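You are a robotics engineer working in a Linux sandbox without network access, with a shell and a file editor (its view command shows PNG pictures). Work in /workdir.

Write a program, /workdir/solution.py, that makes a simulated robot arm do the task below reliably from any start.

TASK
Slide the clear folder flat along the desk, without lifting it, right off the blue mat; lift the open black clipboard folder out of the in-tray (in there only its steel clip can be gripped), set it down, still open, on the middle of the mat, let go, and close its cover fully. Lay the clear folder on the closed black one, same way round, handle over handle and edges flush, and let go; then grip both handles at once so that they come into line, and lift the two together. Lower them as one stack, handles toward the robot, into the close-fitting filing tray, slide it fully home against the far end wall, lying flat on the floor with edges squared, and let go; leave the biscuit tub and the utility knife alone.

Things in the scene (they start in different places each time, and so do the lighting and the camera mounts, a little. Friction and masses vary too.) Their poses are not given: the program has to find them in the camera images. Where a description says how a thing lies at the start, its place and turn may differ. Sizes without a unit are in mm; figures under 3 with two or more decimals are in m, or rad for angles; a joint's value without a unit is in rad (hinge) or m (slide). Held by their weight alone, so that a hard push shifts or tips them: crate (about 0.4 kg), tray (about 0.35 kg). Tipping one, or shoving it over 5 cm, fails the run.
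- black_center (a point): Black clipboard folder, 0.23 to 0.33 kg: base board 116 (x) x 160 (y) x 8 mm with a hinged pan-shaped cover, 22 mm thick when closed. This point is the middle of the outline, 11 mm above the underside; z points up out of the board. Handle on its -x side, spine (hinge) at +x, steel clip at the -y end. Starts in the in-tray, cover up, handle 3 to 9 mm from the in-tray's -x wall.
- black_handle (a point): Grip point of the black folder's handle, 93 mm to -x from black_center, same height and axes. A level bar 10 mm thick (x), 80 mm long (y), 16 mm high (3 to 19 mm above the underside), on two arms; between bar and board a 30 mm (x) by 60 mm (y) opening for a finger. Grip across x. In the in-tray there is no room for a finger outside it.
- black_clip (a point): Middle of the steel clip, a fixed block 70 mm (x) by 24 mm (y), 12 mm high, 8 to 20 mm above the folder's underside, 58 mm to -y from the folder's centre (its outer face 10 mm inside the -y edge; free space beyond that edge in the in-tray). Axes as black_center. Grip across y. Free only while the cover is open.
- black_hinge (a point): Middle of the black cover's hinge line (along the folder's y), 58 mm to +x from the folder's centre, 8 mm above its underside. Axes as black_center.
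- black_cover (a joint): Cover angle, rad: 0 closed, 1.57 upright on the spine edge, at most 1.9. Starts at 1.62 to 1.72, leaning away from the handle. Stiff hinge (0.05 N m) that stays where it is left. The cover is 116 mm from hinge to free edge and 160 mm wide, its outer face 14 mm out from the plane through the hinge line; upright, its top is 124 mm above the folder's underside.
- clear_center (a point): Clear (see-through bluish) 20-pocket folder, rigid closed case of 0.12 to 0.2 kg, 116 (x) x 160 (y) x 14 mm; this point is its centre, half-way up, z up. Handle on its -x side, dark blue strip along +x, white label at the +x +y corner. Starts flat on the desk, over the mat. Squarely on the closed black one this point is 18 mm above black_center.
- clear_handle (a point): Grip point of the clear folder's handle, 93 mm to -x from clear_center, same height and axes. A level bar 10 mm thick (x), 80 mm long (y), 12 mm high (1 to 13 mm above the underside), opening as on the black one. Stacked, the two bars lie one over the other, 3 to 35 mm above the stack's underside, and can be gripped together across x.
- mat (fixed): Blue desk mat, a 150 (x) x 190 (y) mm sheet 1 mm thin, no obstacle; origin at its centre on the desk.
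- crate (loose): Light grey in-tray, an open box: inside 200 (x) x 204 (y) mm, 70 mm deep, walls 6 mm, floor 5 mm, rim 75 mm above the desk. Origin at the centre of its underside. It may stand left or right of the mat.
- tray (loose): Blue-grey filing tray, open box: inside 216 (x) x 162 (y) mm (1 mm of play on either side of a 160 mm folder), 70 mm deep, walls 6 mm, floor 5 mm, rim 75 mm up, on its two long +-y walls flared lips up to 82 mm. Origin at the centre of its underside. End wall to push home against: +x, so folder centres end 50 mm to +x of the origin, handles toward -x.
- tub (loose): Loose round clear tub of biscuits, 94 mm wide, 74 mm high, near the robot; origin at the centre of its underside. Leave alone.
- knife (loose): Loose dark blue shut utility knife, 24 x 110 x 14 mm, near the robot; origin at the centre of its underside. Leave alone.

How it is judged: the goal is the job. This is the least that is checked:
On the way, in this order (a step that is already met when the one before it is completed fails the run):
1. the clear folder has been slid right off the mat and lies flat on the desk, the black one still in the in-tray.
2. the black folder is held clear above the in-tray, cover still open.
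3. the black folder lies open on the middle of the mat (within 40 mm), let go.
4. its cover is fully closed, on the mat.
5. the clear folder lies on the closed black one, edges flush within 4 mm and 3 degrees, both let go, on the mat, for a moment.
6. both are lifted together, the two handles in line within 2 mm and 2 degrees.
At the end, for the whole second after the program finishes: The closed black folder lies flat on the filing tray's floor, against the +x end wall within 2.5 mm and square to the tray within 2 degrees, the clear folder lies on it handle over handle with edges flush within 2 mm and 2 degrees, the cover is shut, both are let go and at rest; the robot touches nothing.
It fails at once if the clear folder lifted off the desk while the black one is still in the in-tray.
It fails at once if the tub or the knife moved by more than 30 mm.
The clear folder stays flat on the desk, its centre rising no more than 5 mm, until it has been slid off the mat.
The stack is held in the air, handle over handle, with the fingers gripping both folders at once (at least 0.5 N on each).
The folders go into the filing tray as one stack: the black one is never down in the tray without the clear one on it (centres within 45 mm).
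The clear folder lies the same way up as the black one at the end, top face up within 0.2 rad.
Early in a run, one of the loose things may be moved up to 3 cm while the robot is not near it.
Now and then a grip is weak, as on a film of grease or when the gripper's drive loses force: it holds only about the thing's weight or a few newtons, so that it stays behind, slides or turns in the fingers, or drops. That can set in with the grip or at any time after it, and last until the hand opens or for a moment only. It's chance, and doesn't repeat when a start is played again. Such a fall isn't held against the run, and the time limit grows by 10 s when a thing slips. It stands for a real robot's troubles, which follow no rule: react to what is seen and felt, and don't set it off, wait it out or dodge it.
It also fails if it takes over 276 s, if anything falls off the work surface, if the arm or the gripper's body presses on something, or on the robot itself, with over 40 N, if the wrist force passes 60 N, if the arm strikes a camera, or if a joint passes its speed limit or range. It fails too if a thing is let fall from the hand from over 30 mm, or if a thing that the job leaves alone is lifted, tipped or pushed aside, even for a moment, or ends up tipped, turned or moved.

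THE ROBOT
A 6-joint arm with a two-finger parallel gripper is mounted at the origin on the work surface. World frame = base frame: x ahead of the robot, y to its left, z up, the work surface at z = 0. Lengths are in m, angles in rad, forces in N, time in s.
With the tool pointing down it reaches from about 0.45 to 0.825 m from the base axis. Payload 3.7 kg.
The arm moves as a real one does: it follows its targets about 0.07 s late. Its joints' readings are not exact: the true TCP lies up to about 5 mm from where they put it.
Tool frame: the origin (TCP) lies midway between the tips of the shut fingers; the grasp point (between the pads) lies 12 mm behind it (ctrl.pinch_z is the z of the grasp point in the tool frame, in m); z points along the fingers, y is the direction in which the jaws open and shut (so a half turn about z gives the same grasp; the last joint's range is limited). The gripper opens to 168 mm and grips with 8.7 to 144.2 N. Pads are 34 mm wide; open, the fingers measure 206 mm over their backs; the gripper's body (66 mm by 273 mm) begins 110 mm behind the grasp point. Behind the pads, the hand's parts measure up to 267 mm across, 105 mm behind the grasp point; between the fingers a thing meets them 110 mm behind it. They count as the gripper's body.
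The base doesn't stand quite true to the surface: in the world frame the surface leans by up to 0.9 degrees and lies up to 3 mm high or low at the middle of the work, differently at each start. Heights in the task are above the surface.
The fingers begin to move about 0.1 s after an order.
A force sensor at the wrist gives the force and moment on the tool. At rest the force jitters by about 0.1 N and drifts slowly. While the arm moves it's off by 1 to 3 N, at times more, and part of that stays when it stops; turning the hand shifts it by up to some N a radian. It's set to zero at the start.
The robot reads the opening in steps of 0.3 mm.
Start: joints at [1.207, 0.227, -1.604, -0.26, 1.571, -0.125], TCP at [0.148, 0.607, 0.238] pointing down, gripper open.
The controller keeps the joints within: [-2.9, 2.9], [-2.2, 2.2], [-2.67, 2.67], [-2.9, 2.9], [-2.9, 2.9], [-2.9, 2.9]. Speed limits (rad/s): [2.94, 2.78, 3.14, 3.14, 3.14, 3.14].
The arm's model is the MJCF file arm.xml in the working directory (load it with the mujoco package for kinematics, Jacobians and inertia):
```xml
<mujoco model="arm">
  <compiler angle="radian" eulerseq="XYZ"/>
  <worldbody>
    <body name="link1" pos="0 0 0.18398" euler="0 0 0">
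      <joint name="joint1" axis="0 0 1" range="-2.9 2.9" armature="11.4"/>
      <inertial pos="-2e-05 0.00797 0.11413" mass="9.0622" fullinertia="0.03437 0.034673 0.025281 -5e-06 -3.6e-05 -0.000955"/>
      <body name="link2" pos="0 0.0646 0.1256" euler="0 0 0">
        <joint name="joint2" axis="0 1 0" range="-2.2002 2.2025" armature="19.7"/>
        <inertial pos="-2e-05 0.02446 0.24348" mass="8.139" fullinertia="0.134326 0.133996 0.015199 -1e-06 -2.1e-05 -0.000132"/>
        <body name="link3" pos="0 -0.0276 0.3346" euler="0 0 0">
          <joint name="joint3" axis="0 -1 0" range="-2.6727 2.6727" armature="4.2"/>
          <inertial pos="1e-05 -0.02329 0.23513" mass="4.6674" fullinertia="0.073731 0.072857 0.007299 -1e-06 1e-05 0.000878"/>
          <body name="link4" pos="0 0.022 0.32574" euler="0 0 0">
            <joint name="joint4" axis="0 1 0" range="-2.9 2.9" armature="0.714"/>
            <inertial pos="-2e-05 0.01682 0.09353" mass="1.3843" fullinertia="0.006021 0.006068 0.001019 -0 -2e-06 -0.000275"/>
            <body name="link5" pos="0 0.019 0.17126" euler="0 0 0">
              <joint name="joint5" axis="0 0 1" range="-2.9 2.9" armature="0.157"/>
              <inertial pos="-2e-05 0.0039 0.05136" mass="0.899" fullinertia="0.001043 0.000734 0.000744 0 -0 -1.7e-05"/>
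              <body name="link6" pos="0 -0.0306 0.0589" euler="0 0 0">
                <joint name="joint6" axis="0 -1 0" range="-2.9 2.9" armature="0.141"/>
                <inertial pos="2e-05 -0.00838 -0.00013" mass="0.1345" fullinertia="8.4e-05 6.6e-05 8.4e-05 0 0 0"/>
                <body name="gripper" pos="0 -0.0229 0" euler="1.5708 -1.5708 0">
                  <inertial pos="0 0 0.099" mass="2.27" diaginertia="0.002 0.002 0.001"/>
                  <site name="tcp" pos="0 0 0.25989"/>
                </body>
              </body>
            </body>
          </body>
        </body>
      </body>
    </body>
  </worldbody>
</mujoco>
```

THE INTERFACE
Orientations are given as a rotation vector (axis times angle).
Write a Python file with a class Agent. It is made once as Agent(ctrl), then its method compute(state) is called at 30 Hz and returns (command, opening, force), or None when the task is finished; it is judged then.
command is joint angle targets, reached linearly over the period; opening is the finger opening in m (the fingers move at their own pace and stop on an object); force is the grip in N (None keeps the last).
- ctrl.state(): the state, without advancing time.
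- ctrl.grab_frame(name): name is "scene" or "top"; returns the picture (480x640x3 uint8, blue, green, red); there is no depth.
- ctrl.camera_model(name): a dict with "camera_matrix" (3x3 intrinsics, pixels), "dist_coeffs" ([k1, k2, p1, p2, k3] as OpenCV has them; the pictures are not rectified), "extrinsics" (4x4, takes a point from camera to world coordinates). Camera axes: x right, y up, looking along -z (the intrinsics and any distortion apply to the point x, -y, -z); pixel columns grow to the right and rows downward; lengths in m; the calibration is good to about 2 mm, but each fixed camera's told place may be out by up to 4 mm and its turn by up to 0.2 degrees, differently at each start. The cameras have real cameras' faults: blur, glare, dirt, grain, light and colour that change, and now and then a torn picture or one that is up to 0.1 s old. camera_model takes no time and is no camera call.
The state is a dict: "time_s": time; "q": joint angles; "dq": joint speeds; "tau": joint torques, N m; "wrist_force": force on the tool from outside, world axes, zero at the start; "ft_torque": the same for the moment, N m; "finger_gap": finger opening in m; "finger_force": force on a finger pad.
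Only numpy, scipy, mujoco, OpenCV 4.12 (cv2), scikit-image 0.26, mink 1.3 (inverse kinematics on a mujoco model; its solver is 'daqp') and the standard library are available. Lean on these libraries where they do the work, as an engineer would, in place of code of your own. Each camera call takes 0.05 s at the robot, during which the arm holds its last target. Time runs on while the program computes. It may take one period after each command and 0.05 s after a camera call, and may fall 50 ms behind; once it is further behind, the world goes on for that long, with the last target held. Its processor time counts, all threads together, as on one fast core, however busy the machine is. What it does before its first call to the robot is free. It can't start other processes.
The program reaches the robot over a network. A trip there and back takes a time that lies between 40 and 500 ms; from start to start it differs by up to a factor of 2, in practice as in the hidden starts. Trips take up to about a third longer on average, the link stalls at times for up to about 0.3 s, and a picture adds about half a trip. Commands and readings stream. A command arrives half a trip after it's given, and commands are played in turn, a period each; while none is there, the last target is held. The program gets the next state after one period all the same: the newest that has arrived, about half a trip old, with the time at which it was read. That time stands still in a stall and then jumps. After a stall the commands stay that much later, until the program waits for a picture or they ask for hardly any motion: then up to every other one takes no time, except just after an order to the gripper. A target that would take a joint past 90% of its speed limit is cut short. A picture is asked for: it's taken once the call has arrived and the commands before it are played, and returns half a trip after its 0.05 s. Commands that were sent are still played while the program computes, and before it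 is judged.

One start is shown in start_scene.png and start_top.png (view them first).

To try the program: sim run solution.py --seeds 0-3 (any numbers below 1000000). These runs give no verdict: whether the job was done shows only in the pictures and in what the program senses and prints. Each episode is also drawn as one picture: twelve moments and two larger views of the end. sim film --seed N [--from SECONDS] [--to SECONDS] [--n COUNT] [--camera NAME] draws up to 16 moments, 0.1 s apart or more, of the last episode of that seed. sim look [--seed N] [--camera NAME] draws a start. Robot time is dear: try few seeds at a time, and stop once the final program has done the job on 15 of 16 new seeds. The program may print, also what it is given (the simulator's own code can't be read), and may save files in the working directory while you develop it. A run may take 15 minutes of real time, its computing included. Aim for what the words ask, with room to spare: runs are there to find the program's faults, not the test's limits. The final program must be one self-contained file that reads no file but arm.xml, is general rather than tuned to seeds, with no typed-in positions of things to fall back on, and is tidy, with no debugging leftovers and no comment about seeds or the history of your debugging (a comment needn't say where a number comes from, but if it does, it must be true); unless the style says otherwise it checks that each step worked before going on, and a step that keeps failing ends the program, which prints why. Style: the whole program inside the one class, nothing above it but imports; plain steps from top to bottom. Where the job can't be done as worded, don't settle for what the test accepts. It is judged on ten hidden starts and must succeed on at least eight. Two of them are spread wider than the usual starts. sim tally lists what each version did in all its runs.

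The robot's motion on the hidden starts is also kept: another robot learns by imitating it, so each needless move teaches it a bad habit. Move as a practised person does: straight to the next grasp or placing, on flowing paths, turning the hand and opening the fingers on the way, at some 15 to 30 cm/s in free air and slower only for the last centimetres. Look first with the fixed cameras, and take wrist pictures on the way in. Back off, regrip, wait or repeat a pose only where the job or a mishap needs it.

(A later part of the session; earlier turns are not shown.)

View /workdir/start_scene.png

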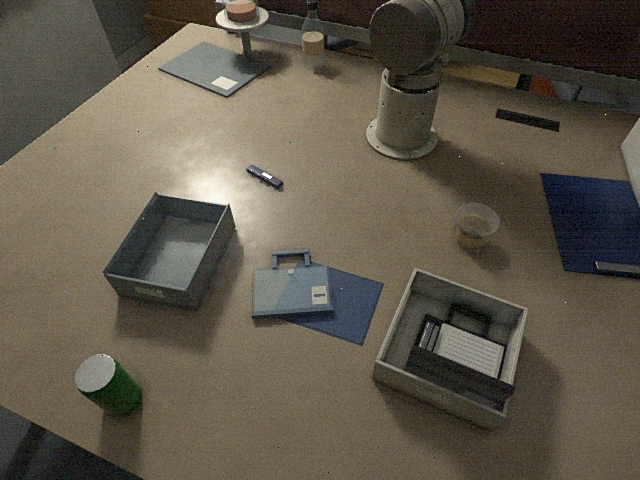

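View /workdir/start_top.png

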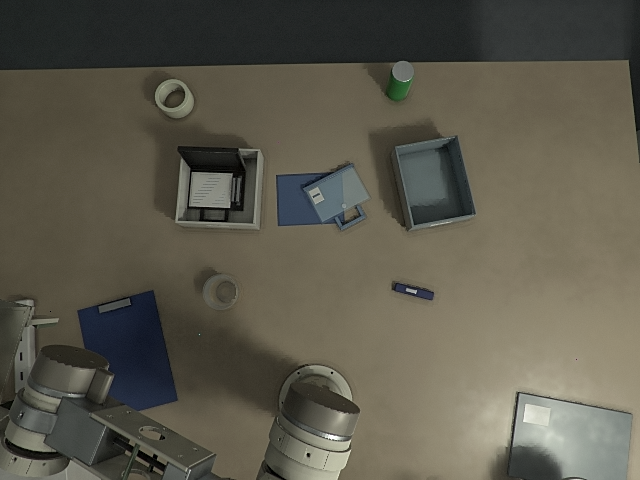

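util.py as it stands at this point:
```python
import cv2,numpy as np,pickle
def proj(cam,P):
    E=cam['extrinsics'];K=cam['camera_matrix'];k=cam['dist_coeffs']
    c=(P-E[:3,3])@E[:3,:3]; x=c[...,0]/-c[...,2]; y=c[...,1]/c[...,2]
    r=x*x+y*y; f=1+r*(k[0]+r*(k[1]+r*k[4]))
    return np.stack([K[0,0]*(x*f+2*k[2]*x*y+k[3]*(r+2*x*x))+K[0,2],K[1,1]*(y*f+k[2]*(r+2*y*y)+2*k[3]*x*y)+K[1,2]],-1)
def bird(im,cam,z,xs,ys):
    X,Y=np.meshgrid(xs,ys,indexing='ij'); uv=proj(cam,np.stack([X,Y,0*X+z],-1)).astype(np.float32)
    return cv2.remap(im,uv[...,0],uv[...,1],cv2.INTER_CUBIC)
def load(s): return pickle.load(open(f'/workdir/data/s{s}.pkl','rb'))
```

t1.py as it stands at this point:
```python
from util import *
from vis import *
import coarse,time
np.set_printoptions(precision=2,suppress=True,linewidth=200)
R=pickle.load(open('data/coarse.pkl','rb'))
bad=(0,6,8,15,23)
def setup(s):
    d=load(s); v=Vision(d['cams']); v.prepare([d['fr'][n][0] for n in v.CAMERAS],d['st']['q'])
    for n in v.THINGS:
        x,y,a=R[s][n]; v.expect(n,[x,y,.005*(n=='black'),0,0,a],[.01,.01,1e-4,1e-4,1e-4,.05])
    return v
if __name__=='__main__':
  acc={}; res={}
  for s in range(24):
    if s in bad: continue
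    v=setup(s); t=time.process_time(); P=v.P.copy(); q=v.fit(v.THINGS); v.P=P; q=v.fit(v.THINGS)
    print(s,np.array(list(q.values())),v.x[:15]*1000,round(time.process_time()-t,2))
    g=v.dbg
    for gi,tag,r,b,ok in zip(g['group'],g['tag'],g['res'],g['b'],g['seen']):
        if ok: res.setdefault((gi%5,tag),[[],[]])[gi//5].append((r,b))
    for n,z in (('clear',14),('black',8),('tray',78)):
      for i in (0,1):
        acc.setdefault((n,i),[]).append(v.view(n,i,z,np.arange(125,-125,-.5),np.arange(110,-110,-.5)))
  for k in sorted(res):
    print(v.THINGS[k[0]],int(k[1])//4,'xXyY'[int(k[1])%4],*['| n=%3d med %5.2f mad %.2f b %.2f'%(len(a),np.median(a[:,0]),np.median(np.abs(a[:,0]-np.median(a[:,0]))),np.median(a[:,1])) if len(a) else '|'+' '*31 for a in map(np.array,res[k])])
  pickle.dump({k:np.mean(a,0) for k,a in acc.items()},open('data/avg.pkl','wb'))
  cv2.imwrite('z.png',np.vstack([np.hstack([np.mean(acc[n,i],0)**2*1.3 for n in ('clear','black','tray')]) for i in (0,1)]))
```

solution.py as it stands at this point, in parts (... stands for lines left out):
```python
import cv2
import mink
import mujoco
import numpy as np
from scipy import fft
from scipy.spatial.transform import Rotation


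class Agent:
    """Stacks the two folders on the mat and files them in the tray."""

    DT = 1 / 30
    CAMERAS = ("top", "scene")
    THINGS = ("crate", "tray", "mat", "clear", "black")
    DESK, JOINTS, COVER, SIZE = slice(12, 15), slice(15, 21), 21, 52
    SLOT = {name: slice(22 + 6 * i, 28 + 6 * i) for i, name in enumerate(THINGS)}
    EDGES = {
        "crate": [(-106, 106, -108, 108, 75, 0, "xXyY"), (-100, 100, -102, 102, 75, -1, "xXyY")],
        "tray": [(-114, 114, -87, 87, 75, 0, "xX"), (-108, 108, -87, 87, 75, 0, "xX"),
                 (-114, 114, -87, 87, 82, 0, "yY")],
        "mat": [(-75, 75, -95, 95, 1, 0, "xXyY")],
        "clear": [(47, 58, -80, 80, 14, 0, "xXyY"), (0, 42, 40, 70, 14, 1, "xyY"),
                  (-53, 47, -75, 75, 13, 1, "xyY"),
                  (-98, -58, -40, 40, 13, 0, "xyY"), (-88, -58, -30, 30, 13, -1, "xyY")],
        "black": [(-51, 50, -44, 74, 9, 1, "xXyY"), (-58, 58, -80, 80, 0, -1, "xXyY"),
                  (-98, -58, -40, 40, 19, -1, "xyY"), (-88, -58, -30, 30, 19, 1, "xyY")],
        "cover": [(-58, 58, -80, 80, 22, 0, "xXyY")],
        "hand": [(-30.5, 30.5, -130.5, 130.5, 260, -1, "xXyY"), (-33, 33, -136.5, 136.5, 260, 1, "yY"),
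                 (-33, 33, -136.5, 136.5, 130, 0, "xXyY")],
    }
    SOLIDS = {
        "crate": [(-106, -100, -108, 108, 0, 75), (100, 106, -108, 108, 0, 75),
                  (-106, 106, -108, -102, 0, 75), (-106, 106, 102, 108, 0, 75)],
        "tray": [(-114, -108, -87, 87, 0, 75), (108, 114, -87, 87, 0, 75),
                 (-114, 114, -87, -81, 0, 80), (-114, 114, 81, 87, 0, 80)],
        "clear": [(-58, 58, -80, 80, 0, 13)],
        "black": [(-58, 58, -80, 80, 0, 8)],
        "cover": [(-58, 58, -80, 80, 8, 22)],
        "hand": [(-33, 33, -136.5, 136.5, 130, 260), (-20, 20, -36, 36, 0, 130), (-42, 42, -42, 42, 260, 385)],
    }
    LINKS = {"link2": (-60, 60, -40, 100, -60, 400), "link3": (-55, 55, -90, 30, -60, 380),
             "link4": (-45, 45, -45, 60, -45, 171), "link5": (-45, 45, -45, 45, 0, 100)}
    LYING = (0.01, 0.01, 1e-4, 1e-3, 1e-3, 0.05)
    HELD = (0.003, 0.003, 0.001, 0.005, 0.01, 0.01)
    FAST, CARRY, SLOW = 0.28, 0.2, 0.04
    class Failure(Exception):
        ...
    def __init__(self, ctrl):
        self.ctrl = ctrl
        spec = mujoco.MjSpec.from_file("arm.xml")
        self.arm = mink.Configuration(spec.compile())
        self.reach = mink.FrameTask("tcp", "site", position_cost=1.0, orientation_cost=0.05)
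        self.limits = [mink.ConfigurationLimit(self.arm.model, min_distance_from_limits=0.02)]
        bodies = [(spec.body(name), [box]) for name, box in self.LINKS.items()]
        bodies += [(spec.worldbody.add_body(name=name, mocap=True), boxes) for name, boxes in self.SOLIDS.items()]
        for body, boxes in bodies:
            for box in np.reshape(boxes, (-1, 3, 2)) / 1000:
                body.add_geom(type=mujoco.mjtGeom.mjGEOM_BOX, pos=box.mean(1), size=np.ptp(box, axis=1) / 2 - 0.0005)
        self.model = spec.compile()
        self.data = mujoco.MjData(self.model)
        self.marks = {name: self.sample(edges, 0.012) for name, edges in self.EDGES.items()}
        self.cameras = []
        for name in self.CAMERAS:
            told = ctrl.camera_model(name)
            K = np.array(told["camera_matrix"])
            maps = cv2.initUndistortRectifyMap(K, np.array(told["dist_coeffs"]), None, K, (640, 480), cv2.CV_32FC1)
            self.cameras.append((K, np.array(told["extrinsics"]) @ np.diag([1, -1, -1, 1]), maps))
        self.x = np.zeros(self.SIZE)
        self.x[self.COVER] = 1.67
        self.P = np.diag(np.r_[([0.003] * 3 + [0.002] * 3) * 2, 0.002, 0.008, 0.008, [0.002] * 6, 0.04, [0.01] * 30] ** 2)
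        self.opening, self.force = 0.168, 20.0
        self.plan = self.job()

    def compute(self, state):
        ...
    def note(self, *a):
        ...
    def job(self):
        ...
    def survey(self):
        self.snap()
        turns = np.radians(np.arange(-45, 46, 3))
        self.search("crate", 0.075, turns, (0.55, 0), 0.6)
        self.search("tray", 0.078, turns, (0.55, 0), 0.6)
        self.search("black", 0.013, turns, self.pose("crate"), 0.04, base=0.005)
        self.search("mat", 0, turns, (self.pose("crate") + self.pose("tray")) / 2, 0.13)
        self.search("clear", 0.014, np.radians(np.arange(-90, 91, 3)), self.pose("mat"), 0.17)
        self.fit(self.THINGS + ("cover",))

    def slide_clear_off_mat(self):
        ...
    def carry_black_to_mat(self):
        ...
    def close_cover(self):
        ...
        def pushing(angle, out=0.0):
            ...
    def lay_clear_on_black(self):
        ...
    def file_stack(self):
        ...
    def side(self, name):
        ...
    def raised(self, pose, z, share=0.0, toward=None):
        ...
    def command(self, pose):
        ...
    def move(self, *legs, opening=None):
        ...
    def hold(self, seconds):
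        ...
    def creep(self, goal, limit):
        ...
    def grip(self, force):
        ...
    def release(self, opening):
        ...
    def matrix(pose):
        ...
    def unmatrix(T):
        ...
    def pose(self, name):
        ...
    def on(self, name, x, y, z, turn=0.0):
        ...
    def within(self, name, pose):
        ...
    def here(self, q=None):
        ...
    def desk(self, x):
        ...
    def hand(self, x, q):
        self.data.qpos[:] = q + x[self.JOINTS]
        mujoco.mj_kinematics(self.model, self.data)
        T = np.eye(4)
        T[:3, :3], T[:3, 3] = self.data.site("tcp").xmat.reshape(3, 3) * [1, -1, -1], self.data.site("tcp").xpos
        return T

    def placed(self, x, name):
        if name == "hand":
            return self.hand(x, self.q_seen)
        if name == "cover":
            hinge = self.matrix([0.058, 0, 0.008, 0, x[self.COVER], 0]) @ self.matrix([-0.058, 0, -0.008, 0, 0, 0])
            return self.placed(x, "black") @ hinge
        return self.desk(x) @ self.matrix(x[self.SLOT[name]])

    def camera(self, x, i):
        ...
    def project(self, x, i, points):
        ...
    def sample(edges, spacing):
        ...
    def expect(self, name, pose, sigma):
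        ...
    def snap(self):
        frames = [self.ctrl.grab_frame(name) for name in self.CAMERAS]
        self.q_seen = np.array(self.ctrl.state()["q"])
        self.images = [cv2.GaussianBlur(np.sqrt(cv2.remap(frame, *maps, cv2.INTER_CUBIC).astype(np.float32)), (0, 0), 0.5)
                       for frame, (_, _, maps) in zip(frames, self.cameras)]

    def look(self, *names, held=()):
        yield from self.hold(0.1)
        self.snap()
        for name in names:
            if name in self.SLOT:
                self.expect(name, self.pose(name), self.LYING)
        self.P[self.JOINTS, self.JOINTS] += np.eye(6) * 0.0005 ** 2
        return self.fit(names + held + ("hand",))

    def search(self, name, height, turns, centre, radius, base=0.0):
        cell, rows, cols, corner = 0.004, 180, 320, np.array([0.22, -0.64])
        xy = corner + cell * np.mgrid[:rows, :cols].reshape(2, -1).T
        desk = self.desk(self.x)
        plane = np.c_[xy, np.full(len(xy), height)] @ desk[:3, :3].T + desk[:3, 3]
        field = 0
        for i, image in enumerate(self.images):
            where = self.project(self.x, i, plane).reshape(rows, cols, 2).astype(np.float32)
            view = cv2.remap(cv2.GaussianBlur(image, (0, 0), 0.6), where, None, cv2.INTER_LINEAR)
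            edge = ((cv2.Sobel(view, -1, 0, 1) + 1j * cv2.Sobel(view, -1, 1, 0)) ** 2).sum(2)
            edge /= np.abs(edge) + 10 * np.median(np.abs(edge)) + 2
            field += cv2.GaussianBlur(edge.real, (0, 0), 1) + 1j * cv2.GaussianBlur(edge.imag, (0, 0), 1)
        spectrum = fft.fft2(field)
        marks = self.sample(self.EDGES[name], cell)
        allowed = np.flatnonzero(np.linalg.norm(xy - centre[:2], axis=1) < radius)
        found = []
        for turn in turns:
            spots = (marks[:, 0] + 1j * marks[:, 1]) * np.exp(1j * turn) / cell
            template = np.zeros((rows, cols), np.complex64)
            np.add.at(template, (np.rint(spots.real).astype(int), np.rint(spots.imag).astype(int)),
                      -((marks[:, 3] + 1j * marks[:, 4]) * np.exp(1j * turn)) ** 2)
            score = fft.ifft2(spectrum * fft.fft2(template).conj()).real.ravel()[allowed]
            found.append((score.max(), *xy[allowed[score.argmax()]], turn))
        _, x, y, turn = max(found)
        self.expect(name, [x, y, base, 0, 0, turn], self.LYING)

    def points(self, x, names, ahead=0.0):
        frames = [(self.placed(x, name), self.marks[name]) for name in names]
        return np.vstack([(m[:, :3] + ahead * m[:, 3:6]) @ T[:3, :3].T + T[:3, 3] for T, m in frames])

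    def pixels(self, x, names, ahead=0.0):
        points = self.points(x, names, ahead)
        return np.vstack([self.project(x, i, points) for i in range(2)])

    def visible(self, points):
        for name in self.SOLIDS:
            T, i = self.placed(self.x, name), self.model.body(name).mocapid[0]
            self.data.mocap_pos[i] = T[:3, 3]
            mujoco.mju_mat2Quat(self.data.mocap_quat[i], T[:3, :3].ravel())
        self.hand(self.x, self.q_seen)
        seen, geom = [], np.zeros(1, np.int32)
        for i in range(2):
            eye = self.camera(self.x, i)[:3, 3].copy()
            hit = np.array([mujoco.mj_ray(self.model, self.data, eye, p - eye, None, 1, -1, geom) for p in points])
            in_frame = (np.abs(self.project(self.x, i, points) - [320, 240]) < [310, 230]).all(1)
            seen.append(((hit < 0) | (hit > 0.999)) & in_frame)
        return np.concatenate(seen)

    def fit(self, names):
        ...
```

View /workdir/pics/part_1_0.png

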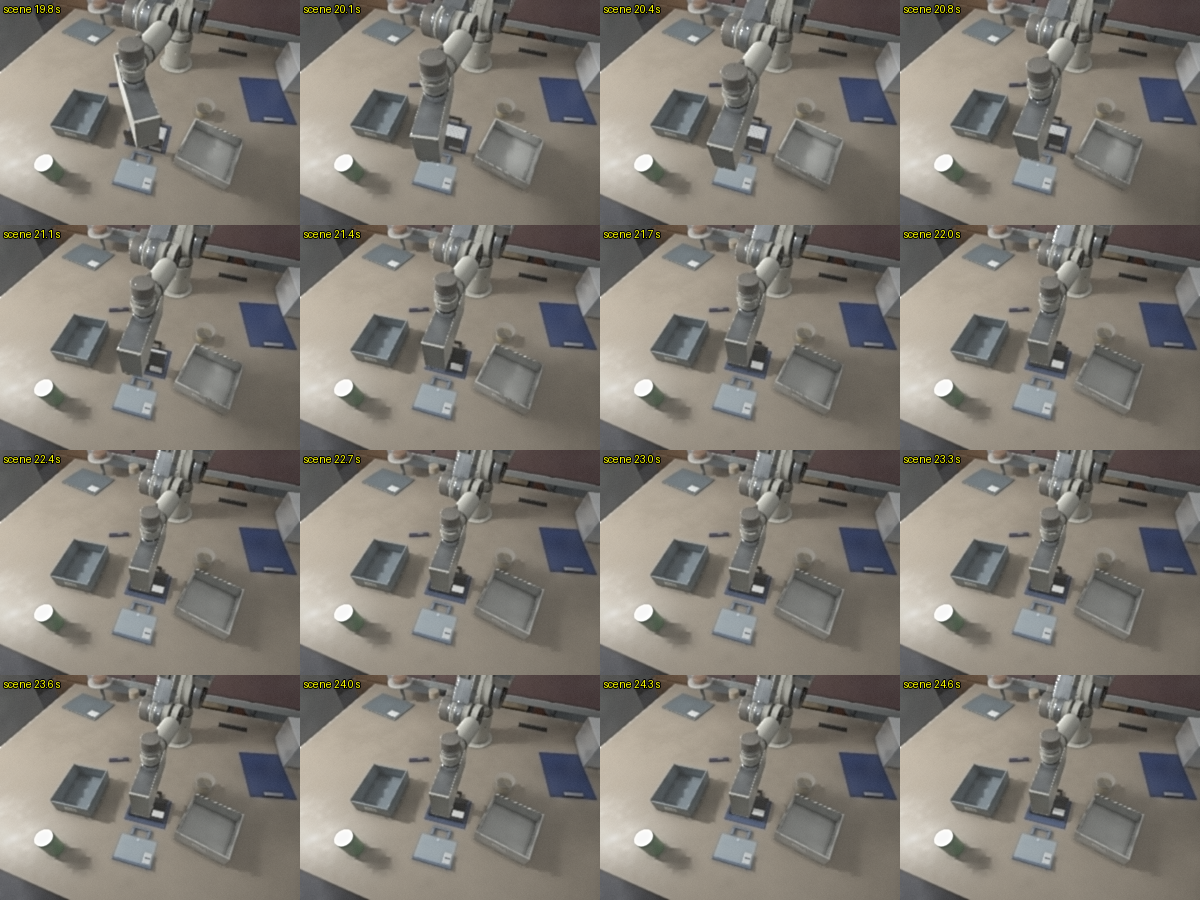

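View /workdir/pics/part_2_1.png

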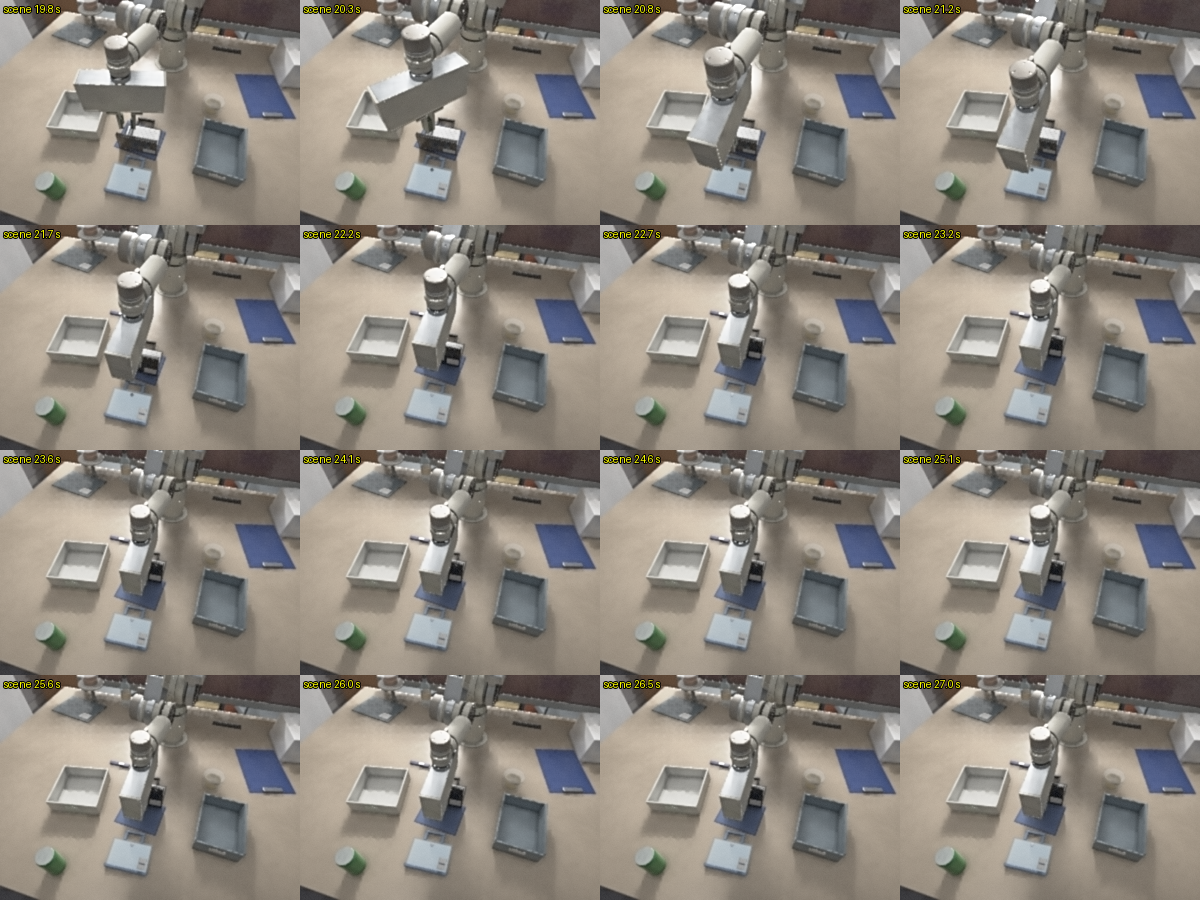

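```bash
cd /workdir; python - <<'E'
import re
s=open('solution.py').read()
a=s.index('    def search('); b=s.index('    def points(')
s=s[:a]+'''    def edge_fields(self, i):
        """Edge direction (as a doubled angle) and brightness slope of a picture, at two scales, without the arm."""
        image = cv2.GaussianBlur(self.images[i], (0, 0), 0.6)
        dx, dy = cv2.Sobel(image, -1, 1, 0, scale=1 / 8), cv2.Sobel(image, -1, 0, 1, scale=1 / 8)
        xx, xy, yy, x, y = (cv2.transform(a, np.full((1, 3), 1 / 3)) for a in (dx * dx, dx * dy, dy * dy, dx, dy))
        power = xx + yy + 10 * np.median((xx + yy)[::4, ::4]) + 0.02
        field = cv2.merge([(xx - yy) / power, 2 * xy / power, x / np.sqrt(power), y / np.sqrt(power)])
        self.arrange()
        signs = np.mgrid[-1:2:2, -1:2:2, -1:2:2].reshape(3, -1).T
        for g in range(self.model.ngeom):
            if self.model.body(self.model.geom_bodyid[g]).name in ("hand", *self.LINKS):
                corners = self.data.geom_xpos[g] + signs * (self.model.geom_size[g] + 0.004) @ self.data.geom_xmat[g].reshape(3, 3).T
                cv2.fillConvexPoly(field, cv2.convexHull(self.project(self.x, i, corners).astype(np.int32)), 0)
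        return cv2.GaussianBlur(field, (0, 0), 1.8) * np.float32([1, 1, 0, 0]), field

    def outline(self, name, spacing):
        marks = self.sample(self.EDGES[name], spacing)
        if name == "black":
            T, cover = self.hinge(self.x), self.sample(self.EDGES["cover"], spacing)
            cover[:, :3], cover[:, 3:6] = cover[:, :3] @ T[:3, :3].T + T[:3, 3], cover[:, 3:6] @ T[:3, :3].T
            marks = np.vstack([marks[marks[:, 6] < 0] if self.x[self.COVER] < 0.8 else marks, cover])
        return marks

    def score(self, marks, poses, fine):
        """How well the marks, put at each of the poses, lie on edges in both pictures."""
        frames = np.concatenate([Rotation.from_euler("xyz", poses[:, 3:]).as_matrix(), poses[:, :3, None]], 2)
        ends = np.c_[np.vstack([marks[:, :3], marks[:, :3] + 0.005 * marks[:, 3:6]]), np.ones(2 * len(marks))].T.astype(np.float32)
        total = 0
        for i, (K, _, _) in enumerate(self.cameras):
            view = K @ (np.linalg.inv(self.camera(self.x, i)) @ self.desk(self.x))[:3]
            lenses = view[:, :3] @ frames
            lenses[:, :, 3] += view[:, 3]
            u, v, w = (lenses[:, k].astype(np.float32) @ ends for k in range(3))
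            (u, u1), (v, v1) = np.hsplit(u / w, 2), np.hsplit(v / w, 2)
            nx, ny = v1 - v, u - u1
            length = nx * nx + ny * ny + 1e-9
            f = cv2.remap(self.fields[i][fine], u.copy(), v.copy(), cv2.INTER_LINEAR)
            match = (f[..., 0] * (nx * nx - ny * ny) + f[..., 1] * 2 * nx * ny) / length
            if fine:
                match = np.where(marks[:, 6] == 0, match, marks[:, 6] * (f[..., 2] * nx + f[..., 3] * ny) / np.sqrt(length))
            total += match.mean(1) / 2
        return total

    def search(self, name, centre, spread):
        """Finds a thing within centre +- spread: an even scatter of poses, then the best ones refined."""
        spread, cell = np.array(spread), np.array([0.005, 0.005, 0.005, 0.06, 0.06, 0.045])
        count = int(np.clip(1.5 * np.maximum(spread / cell, 1).prod(), 500, 90000))
        poses = centre + spread * (2 * qmc.Sobol(6, seed=0).random_base2(int(np.log2(count)) + 1) - 1)
        marks = self.outline(name, 0.03)
        scores = np.concatenate([self.score(marks, part, False) for part in np.array_split(poses, len(poses) // 500)])
        poses = np.vstack([centre, poses[np.argsort(-scores)[:23]]])
        marks = self.outline(name, 0.012)
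        for scale, fine in ((0.7, False), (0.5, True), (0.3, True), (0.2, True), (0.1, True)):
            jitter = self.random.normal(size=(len(poses), 24, 6)) * np.minimum(cell, spread) * scale
            jitter[:, 0] = 0
            tried = poses[:, None] + jitter
            scores = self.score(marks, tried.reshape(-1, 6), fine).reshape(len(poses), -1)
            poses, scores = tried[np.arange(len(poses)), scores.argmax(1)], scores.max(1)
        self.note("search", name, scores[0], scores.max(), (poses[scores.argmax()] - centre) * 1000)
        best = 0 if scores[0] > 0.87 * scores.max() and np.all(spread[:2] < 0.05) else scores.argmax()
        return poses[best], scores[best]

'''+s[b:]
s=s.replace('from scipy import fft\n','').replace('import Rotation\n','import Rotation\nfrom scipy.stats import qmc\n')
s=s.replace('''        self.opening, self.force = 0.168''','''        self.random = np.random.default_rng(0)
        self.opening, self.force = 0.168''')
s=s.replace('''self.cameras)]

    def look''','''self.cameras)]
        self.fields = [self.edge_fields(i) for i in range(2)]

    def look''')
s=s.replace('''            hinge = self.matrix([0.058, 0, 0.008, 0, x[self.COVER], 0]) @ self.matrix([-0.058, 0, -0.008, 0, 0, 0])
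            return self.placed(x, "black") @ hinge''','''            return self.placed(x, "black") @ self.hinge(x)''')
s=s.replace('''    def placed(''','''    def hinge(self, x):
        return self.matrix([0.058, 0, 0.008, 0, x[self.COVER], 0]) @ self.matrix([-0.058, 0, -0.008, 0, 0, 0])

    def placed(''')
s=s.replace('''    def visible(self, points):
''','''    def arrange(self):
''').replace('''        self.hand(self.x, self.q_seen)
        seen,''','''        self.hand(self.x, self.q_seen)

    def visible(self, points):
        self.arrange()
        seen,''')
a=s.index('        turns = np.radians'); b=s.index('        self.fit(self.THINGS')
s=s[:a]+'''        for name in ("crate", "tray"):
            self.expect(name, self.search(name, np.array([0.55, 0, 0, 0, 0, 0]), (0.2, 0.55, 0, 0, 0, 0.55))[0], self.LYING)
        self.expect("black", self.search("black", self.on("crate", 0.004, 0.015, 0.005), (0.015, 0.025, 0, 0, 0, 0.1))[0], self.LYING)
        self.expect("mat", self.search("mat", (self.pose("crate") + self.pose("tray")) / 2, (0.15, 0.14, 0, 0, 0, 0.6))[0], self.LYING)
        self.expect("clear", self.search("clear", self.pose("mat"), (0.13, 0.15, 0, 0, 0, 1.3))[0], self.LYING)
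'''+s[b:]
s=s.replace('self.expect(name, self.pose(name), self.LYING)','self.expect(name, self.search(name, self.pose(name), (0.035, 0.035, 0, 0, 0, 0.15))[0], self.LYING)')
open('solution.py','w').write(s)
E
cat > off.py <<'E'
from util import *
import importlib,solution,time
np.set_printoptions(precision=1,suppress=True,linewidth=200)
class C:
    def __init__(s,cams): s.cams=cams
    def camera_model(s,n): return s.cams[n]
    def grab_frame(s,n): return s.fr[n]
    def state(s): return dict(q=s.q)
class A(solution.Agent):
    verbose=False
    def note(s,*a):
        if a[0]=='fit': s.last=a[1]
        elif s.verbose: print(*a)
    def view(self, name, i, z, xs, ys):
        X, Y = np.meshgrid(xs, ys, indexing='ij'); T = self.placed(self.x, name)
        p = np.c_[X.ravel(), Y.ravel(), 0 * X.ravel() + z] /1000 @ T[:3, :3].T + T[:3, 3]
        return (cv2.remap(self.images[i], self.project(self.x, i, p).reshape(*X.shape, 2).astype(np.float32), None, cv2.INTER_CUBIC)**2).clip(0,255)
def run(s): return pickle.load(open(f'/workdir/data/r{s}.pkl','rb'))
def at(D,k,before=True):
    f=D['F'][k]; c=C(D['cams']); a=A(c); c.fr=f['raw']; c.q=f['q']; a.q=f['q']
    a.x=(f['x0'] if before else f['x']).copy(); a.P=f['P0'].copy(); a.snap(); return a
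E
cat > t5.py <<'E'
from off import *
R=pickle.load(open('data/coarse.pkl','rb'))
for s in range(24):
  for k in (0,1):
    d=load(s); c=C(d['cams']); a=A(c); c.fr={n:d['fr'][n][k] for n in d['fr']}; c.q=d['st']['q']
    t=time.process_time(); g=a.survey()
    if g is not None:
        a.q=c.q; a.state=dict(q=c.q); list(g)
    print(s,'%.2f'%(time.process_time()-t),*[f"{n} {a.last['quality'][n]:.2f} {(a.pose(n)[[0,1,5]]-R[s][n])*1000}" for n in a.THINGS],'%.2f'%a.x[21])
E
export OMP_NUM_THREADS=1 OPENBLAS_NUM_THREADS=1; python t5.py
python - <<'E'
from off import *
D=run(0); a=at(D,5); a.verbose=True
a.expect('black',a.search('black',a.pose('black'),(.035,.035,0,0,0,.15))[0],a.LYING); print(a.fit(('black','cover','hand')),a.within('mat',a.pose('black'))*1000)
cv2.imwrite('z.png',np.hstack([a.view('black',i,22,np.arange(75,-110,-.25),np.arange(100,-100,-.25)) for i in (0,1)]).astype(np.uint8))
E
```

View /workdir/z.png

```text
0 1.38 crate 0.97 [ 2.  -1.8 11.3] tray 0.89 [ -3.1   3.9 -15.6] mat 0.96 [  -0.2 -285.3  229.9] clear 0.81 [-2.7  1.7  0.5] black 0.81 [-0.2  1.3 25.9] 1.58
0 1.28 crate 0.93 [ 2.  -1.9 11.1] tray 0.89 [ -3.2   3.8 -15.5] mat 0.96 [  -0.7 -285.5  225.5] clear 0.83 [-2.9  1.5 -1.2] black 0.84 [-0.3  0.3 21. ] 1.58
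1 1.34 crate 0.94 [-1.  -3.4 22.4] tray 0.94 [-4.8  3.6 14.2] mat 0.55 [  2.1  -4.1 -34.2] clear 0.84 [ -3.5  -1.3 -27.8] black 0.84 [-3.8  0.6 16.1] 1.64
1 1.45 crate 0.94 [-1.  -3.4 22.4] tray 0.92 [-4.8  3.6 14.3] mat 0.55 [  2.1  -3.9 -34.8] clear 0.83 [ -3.5  -1.3 -27.7] black 0.85 [-3.7  0.9 21.9] 1.64
2 1.42 crate 0.97 [-1.4 -2.4 -7.9] tray 0.89 [-0.9 -0.  30.6] mat 0.96 [-2.9  1.5 44.6] clear 0.92 [-7.8 -0.4  3.4] black 0.82 [-2.1 -0.3 -8.3] 1.64
2 1.41 crate 0.96 [-1.2 -3.3 -5.7] tray 0.95 [-3.2  0.2 30.7] mat 0.96 [-2.7  0.8 42.1] clear 0.88 [-7.  -1.2  0.2] black 0.78 [-1.9 -1.2 -7.3] 1.64
3 1.35 crate 0.99 [  0.7  -5.4 -18.9] tray 1.00 [ 0.   1.  21.7] mat 1.00 [ 1.5 -2.7 10.5] clear 0.83 [-6.9  1.  22.9] black 0.71 [-2.6  1.5  6.6] 1.64
3 1.64 crate 0.99 [  0.8  -5.4 -18.9] tray 1.00 [ 0.1  1.  21.7] mat 0.99 [ 1.5 -2.7 10.5] clear 0.84 [-6.9  0.9 23. ] black 0.69 [-2.5  1.5  8.6] 1.64
4 1.45 crate 0.97 [  3.6  -2.7 -11.7] tray 0.94 [ 1.7  4.2 24.9] mat 0.96 [  1.8   1.1 -11. ] clear 0.90 [-1.9  3.  12. ] black 0.90 [-1.1  1.2 -8.7] 1.66
4 1.59 crate 0.97 [  3.6  -2.7 -11.7] tray 0.93 [ 1.7  4.2 24.8] mat 0.97 [  1.8   1.1 -11.1] clear 0.89 [-1.9  3.  12.3] black 0.90 [-1.1  1.2 -8.5] 1.66
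5 1.37 crate 0.93 [-0.7 -4.2 17.3] tray 0.97 [ -1.9   0.5 -26.7] mat 1.00 [  1.1  -3.8 -23. ] clear 0.91 [-4.7 -1.8 46.9] black 0.82 [-3.7 -0.4 19.7] 1.70
5 1.30 crate 0.94 [-0.7 -4.3 17.2] tray 0.96 [ -1.9   0.4 -26.5] mat 1.00 [  1.2  -3.9 -23.3] clear 0.92 [-4.7 -1.9 46.5] black 0.84 [-3.8  0.4 27.3] 1.60
6 1.53 crate 0.96 [ 2.9 -1.3  3.2] tray 0.91 [  0.4   1.3 -13.9] mat 1.00 [-2.3 -0.2 16. ] clear 0.89 [  39.9 -264.7  182.6] black 0.82 [  0.1  -0.3 -17. ] 1.69
6 1.49 crate 0.97 [ 2.6 -1.2  3.4] tray 0.90 [ -0.    1.3 -13.7] mat 0.99 [-2.6 -0.1 15.7] clear 0.88 [  39.7 -264.5  184.3] black 0.85 [ -0.   -0.3 -10.6] 1.64
7 1.62 crate 0.94 [ 2.4 -3.  -5.2] tray 0.98 [ -1.   -1.7 -27.8] mat 1.00 [-0.6 -0.5 -5.3] clear 0.84 [-2.9  1.5 -7.6] black 0.84 [ 0.5  3.1 37.1] 1.68
7 1.49 crate 0.92 [ 2.4 -3.  -5.2] tray 0.99 [ -1.   -1.7 -27.9] mat 1.00 [-0.6 -0.5 -5.4] clear 0.82 [-3.   1.5 -7.9] black 0.82 [ 0.5  3.1 36.1] 1.68
8 1.45 crate 0.85 [-1.4 -2.   8.6] tray 0.97 [-0.9  2.4 -0.2] mat 0.98 [  84.1 -370.5 -206.8] clear 0.92 [ -4.8  -3.1 -14.7] black 0.85 [-3.9  0.7 12.5] 1.62
8 1.54 crate 0.85 [-1.3 -2.1  8.8] tray 0.97 [-0.8  2.4 -0.1] mat 0.97 [  84.2 -370.5 -206.8] clear 0.91 [ -4.8  -3.1 -14.9] black 0.84 [-3.8  0.7 12.1] 1.62
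9 1.56 crate 0.96 [ 0.6 -3.2  3.9] tray 0.98 [-4.8  1.3  9.3] mat 0.99 [-1.3 -0.9 16.4] clear 0.81 [-4.   1.  17.5] black 0.80 [-2.4  3.3 18.3] 1.68
9 1.74 crate 0.96 [ 0.6 -3.1  3.8] tray 0.98 [-4.9  1.5  9.1] mat 0.99 [-1.3 -0.7 16.9] clear 0.83 [-4.1  1.1 17.6] black 0.84 [-2.3  4.2 45.3] 1.71
10 1.62 crate 0.96 [ 2.7 -0.4 14.6] tray 0.97 [ -0.5   0.2 -21.6] mat 0.98 [  0.2   0.5 -19.9] clear 0.82 [-1.9  2.7 -6.1] black 0.88 [-0.2  3.  19.5] 1.66
10 1.48 crate 0.96 [ 2.7 -0.3 14.5] tray 0.97 [ -0.6   0.3 -21.8] mat 0.98 [  0.1   0.6 -20.2] clear 0.80 [-2.   2.7 -5.8] black 0.89 [-0.4  3.1 19.4] 1.66
11 1.48 crate 0.92 [  1.6  -2.7 -29.9] tray 0.94 [-0.4  0.7 10.2] mat 1.00 [  1.1   1.1 -14.8] clear 0.91 [-5.4 -2.1 -3.2] black 0.81 [ -2.7   2.8 -18. ] 1.60
11 1.73 crate 0.92 [  1.6  -2.7 -29.8] tray 0.94 [-0.4  0.6 10.1] mat 1.00 [  1.2   1.1 -14.9] clear 0.91 [-5.4 -2.1 -3.1] black 0.81 [ -2.7   2.8 -18.6] 1.60
12 1.27 crate 0.88 [-3.2 -3.1 25.5] tray 0.95 [-1.8  1.9  0.2] mat 1.00 [ 0.7  0.1 -6.8] clear 0.83 [-5.9  0.1 23.2] black 0.64 [-3.1  1.1  8.9] 1.66
12 1.39 crate 0.96 [-3.4 -3.4 25.4] tray 0.95 [-1.9  1.9  0.2] mat 1.00 [ 0.7  0.  -7.1] clear 0.84 [-5.9  0.  23. ] black 0.66 [-3.   1.1 10. ] 1.65
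13 1.31 crate 0.92 [-2.2 -2.4  8.6] tray 0.98 [-2.4 -0.9  9.4] mat 0.97 [ 1.2 -0.4  1.3] clear 0.90 [-3.4  0.1 24. ] black 0.79 [-1.7 -0.8 -6.7] 1.71
13 1.51 crate 0.94 [-2.2 -2.4  8.6] tray 0.97 [-2.3 -0.9  9.3] mat 0.97 [ 1.2 -0.4  2.2] clear 0.89 [-3.4  0.1 23.7] black 0.78 [-1.7 -0.8 -8.4] 1.71
14 1.54 crate 0.98 [ -1.2  -4.4 -12.6] tray 0.97 [ -2.7  -1.7 -17.9] mat 0.99 [0.1 0.9 0.4] clear 0.89 [-4.4 -1.1 -5.5] black 0.82 [ -4.    0.  -11.1] 1.64
14 1.43 crate 0.98 [ -1.1  -4.2 -12.3] tray 0.97 [ -2.6  -1.7 -18.3] mat 1.00 [0.3 1.  0.4] clear 0.90 [-4.2 -1.  -5.1] black 0.78 [ -3.7   0.2 -10.2] 1.64
15 1.48 crate 0.99 [ -0.8  -3.2 -26.8] tray 0.95 [ -6.2  -3.6 -12. ] mat 1.00 [-0.6  0.  30.6] clear 0.86 [   9.2 -318.1 -121.2] black 0.86 [ -2.8  -0.4 -24.9] 1.65
15 1.50 crate 0.99 [ -0.8  -3.2 -26.7] tray 0.95 [ -6.2  -3.6 -11.8] mat 1.00 [-0.6  0.1 30.3] clear 0.85 [   9.2 -318.1 -121. ] black 0.86 [ -2.9  -0.4 -24.3] 1.65
16 1.42 crate 0.96 [ -3.7  -3.  -11.7] tray 0.93 [ -1.1   0.6 -17. ] mat 0.99 [  0.8  -0.2 -21.2] clear 0.84 [-2.5 -3.  -8.8] black 0.76 [-0.7  6.4 32.1] 1.68
16 1.34 crate 0.95 [ -3.7  -3.1 -11.5] tray 0.91 [ -1.2   0.6 -17.2] mat 1.00 [  0.8  -0.2 -21. ] clear 0.83 [-2.6 -3.  -9.8] black 0.78 [-0.8  6.3 31.3] 1.68
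17 1.57 crate 0.99 [ 2.4 -1.7 -0.1] tray 0.88 [-2.5 -0.4 -7.5] mat 0.99 [ 1.1 -2.1 13.7] clear 0.84 [ 0.   1.9 15.2] black 0.87 [ 0.1 -3.6 -2.6] 1.62
17 1.71 crate 0.99 [ 2.4 -1.6 -0.4] tray 0.80 [-3.1 -0.3 -7.1] mat 1.00 [ 1.  -2.  13.3] clear 0.81 [-0.1  2.2 14.6] black 0.87 [ 0.  -3.4 -3. ] 1.62
18 1.77 crate 0.94 [  1.   -4.9 -13.4] tray 0.97 [ -1.   -0.5 -23.4] mat 1.00 [-0.7  0.3 -6.5] clear 0.90 [ -6.5  -1.4 -15.1] black 0.86 [-1.9 -3.  -6.2] 1.67
18 1.47 crate 0.93 [  1.   -4.9 -13.4] tray 0.98 [ -1.   -0.4 -23.3] mat 1.00 [-0.7  0.4 -6.7] clear 0.92 [ -6.4  -1.4 -15.3] black 0.85 [-1.9 -3.  -6.3] 1.67
19 1.37 crate 0.98 [ -1.6  -1.2 -17.2] tray 0.98 [  1.5   1.3 -35.5] mat 0.97 [-2.1 -0.3 40.4] clear 0.82 [ -3.6   2.5 -22.3] black 0.88 [ -3.8  -1.8 -25.6] 1.66
19 1.47 crate 0.98 [ -1.6  -1.2 -17.3] tray 0.99 [  1.5   1.3 -35.5] mat 0.98 [-2.1 -0.3 40.3] clear 0.84 [ -3.7   2.5 -22.2] black 0.88 [ -3.8  -1.8 -25.8] 1.66
20 1.34 crate 0.98 [ 1.1 -3.2  9.2] tray 0.99 [ -4.2   1.2 -15.9] mat 0.90 [  1.8  -1.7 -41.5] clear 0.92 [ -4.5  -0.6 -33.5] black 0.76 [0.3 3.4 4.2] 1.68
20 1.40 crate 0.95 [ 1.  -3.2  9.2] tray 0.98 [ -4.2   1.1 -15.7] mat 0.91 [  1.8  -1.7 -41.2] clear 0.92 [ -4.5  -0.7 -33.3] black 0.84 [ -0.    1.  -11.1] 1.68
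21 1.66 crate 0.99 [ 1.8 -3.3 -9.7] tray 0.93 [-3.3  2.7  1.2] mat 0.95 [-0.9 -0.  -6.5] clear 0.90 [-3.1 -0.9  7. ] black 0.82 [-2.8  1.6  2.8] 1.67
21 1.26 crate 0.99 [ 1.8 -3.3 -9.7] tray 0.94 [-3.2  2.7  1.2] mat 0.96 [-0.9 -0.  -6.3] clear 0.90 [-3.1 -0.9  7.4] black 0.82 [-2.8  1.6  3. ] 1.67
22 1.23 crate 0.89 [ 2.8 -2.8  7.3] tray 0.97 [-0.4  0.7 27.8] mat 1.00 [ -4.6  -0.3 -16.2] clear 0.90 [-5.5 -1.5 17.9] black 0.79 [-3.2  5.2 43.3] 1.69
22 1.50 crate 0.89 [ 2.8 -2.8  7.4] tray 0.97 [-0.4  0.7 27.8] mat 1.00 [ -4.6  -0.3 -16.4] clear 0.90 [-5.5 -1.5 18.2] black 0.78 [-3.1  5.1 47.1] 1.69
23 1.44 crate 1.00 [-0.8 -0.7 -0.2] tray 0.96 [  0.2   4.3 -12. ] mat 1.00 [  16.1 -392.1  163.7] clear 0.76 [-3.5  1.5 -3.4] black 0.79 [-2.9  1.1 -8.9] 1.68
23 1.33 crate 0.99 [-0.9 -0.7 -0.2] tray 0.96 [  0.1   4.2 -11.9] mat 1.00 [  16.1 -392.1  163.7] clear 0.78 [-3.6  1.5 -3.5] black 0.82 [-2.9  1.1 -9.6] 1.68
search black 0.23403544666850862 0.24377703070092321 [-17.2  -5.8   0.    0.    0.  -10.4]
{'black': np.float64(0.6666666666666666), 'cover': np.float64(0.9318181818181818), 'hand': np.float64(0.7323943661971831)} [-19.   -0.1   0.   -0.    0.1  -5.9]
```

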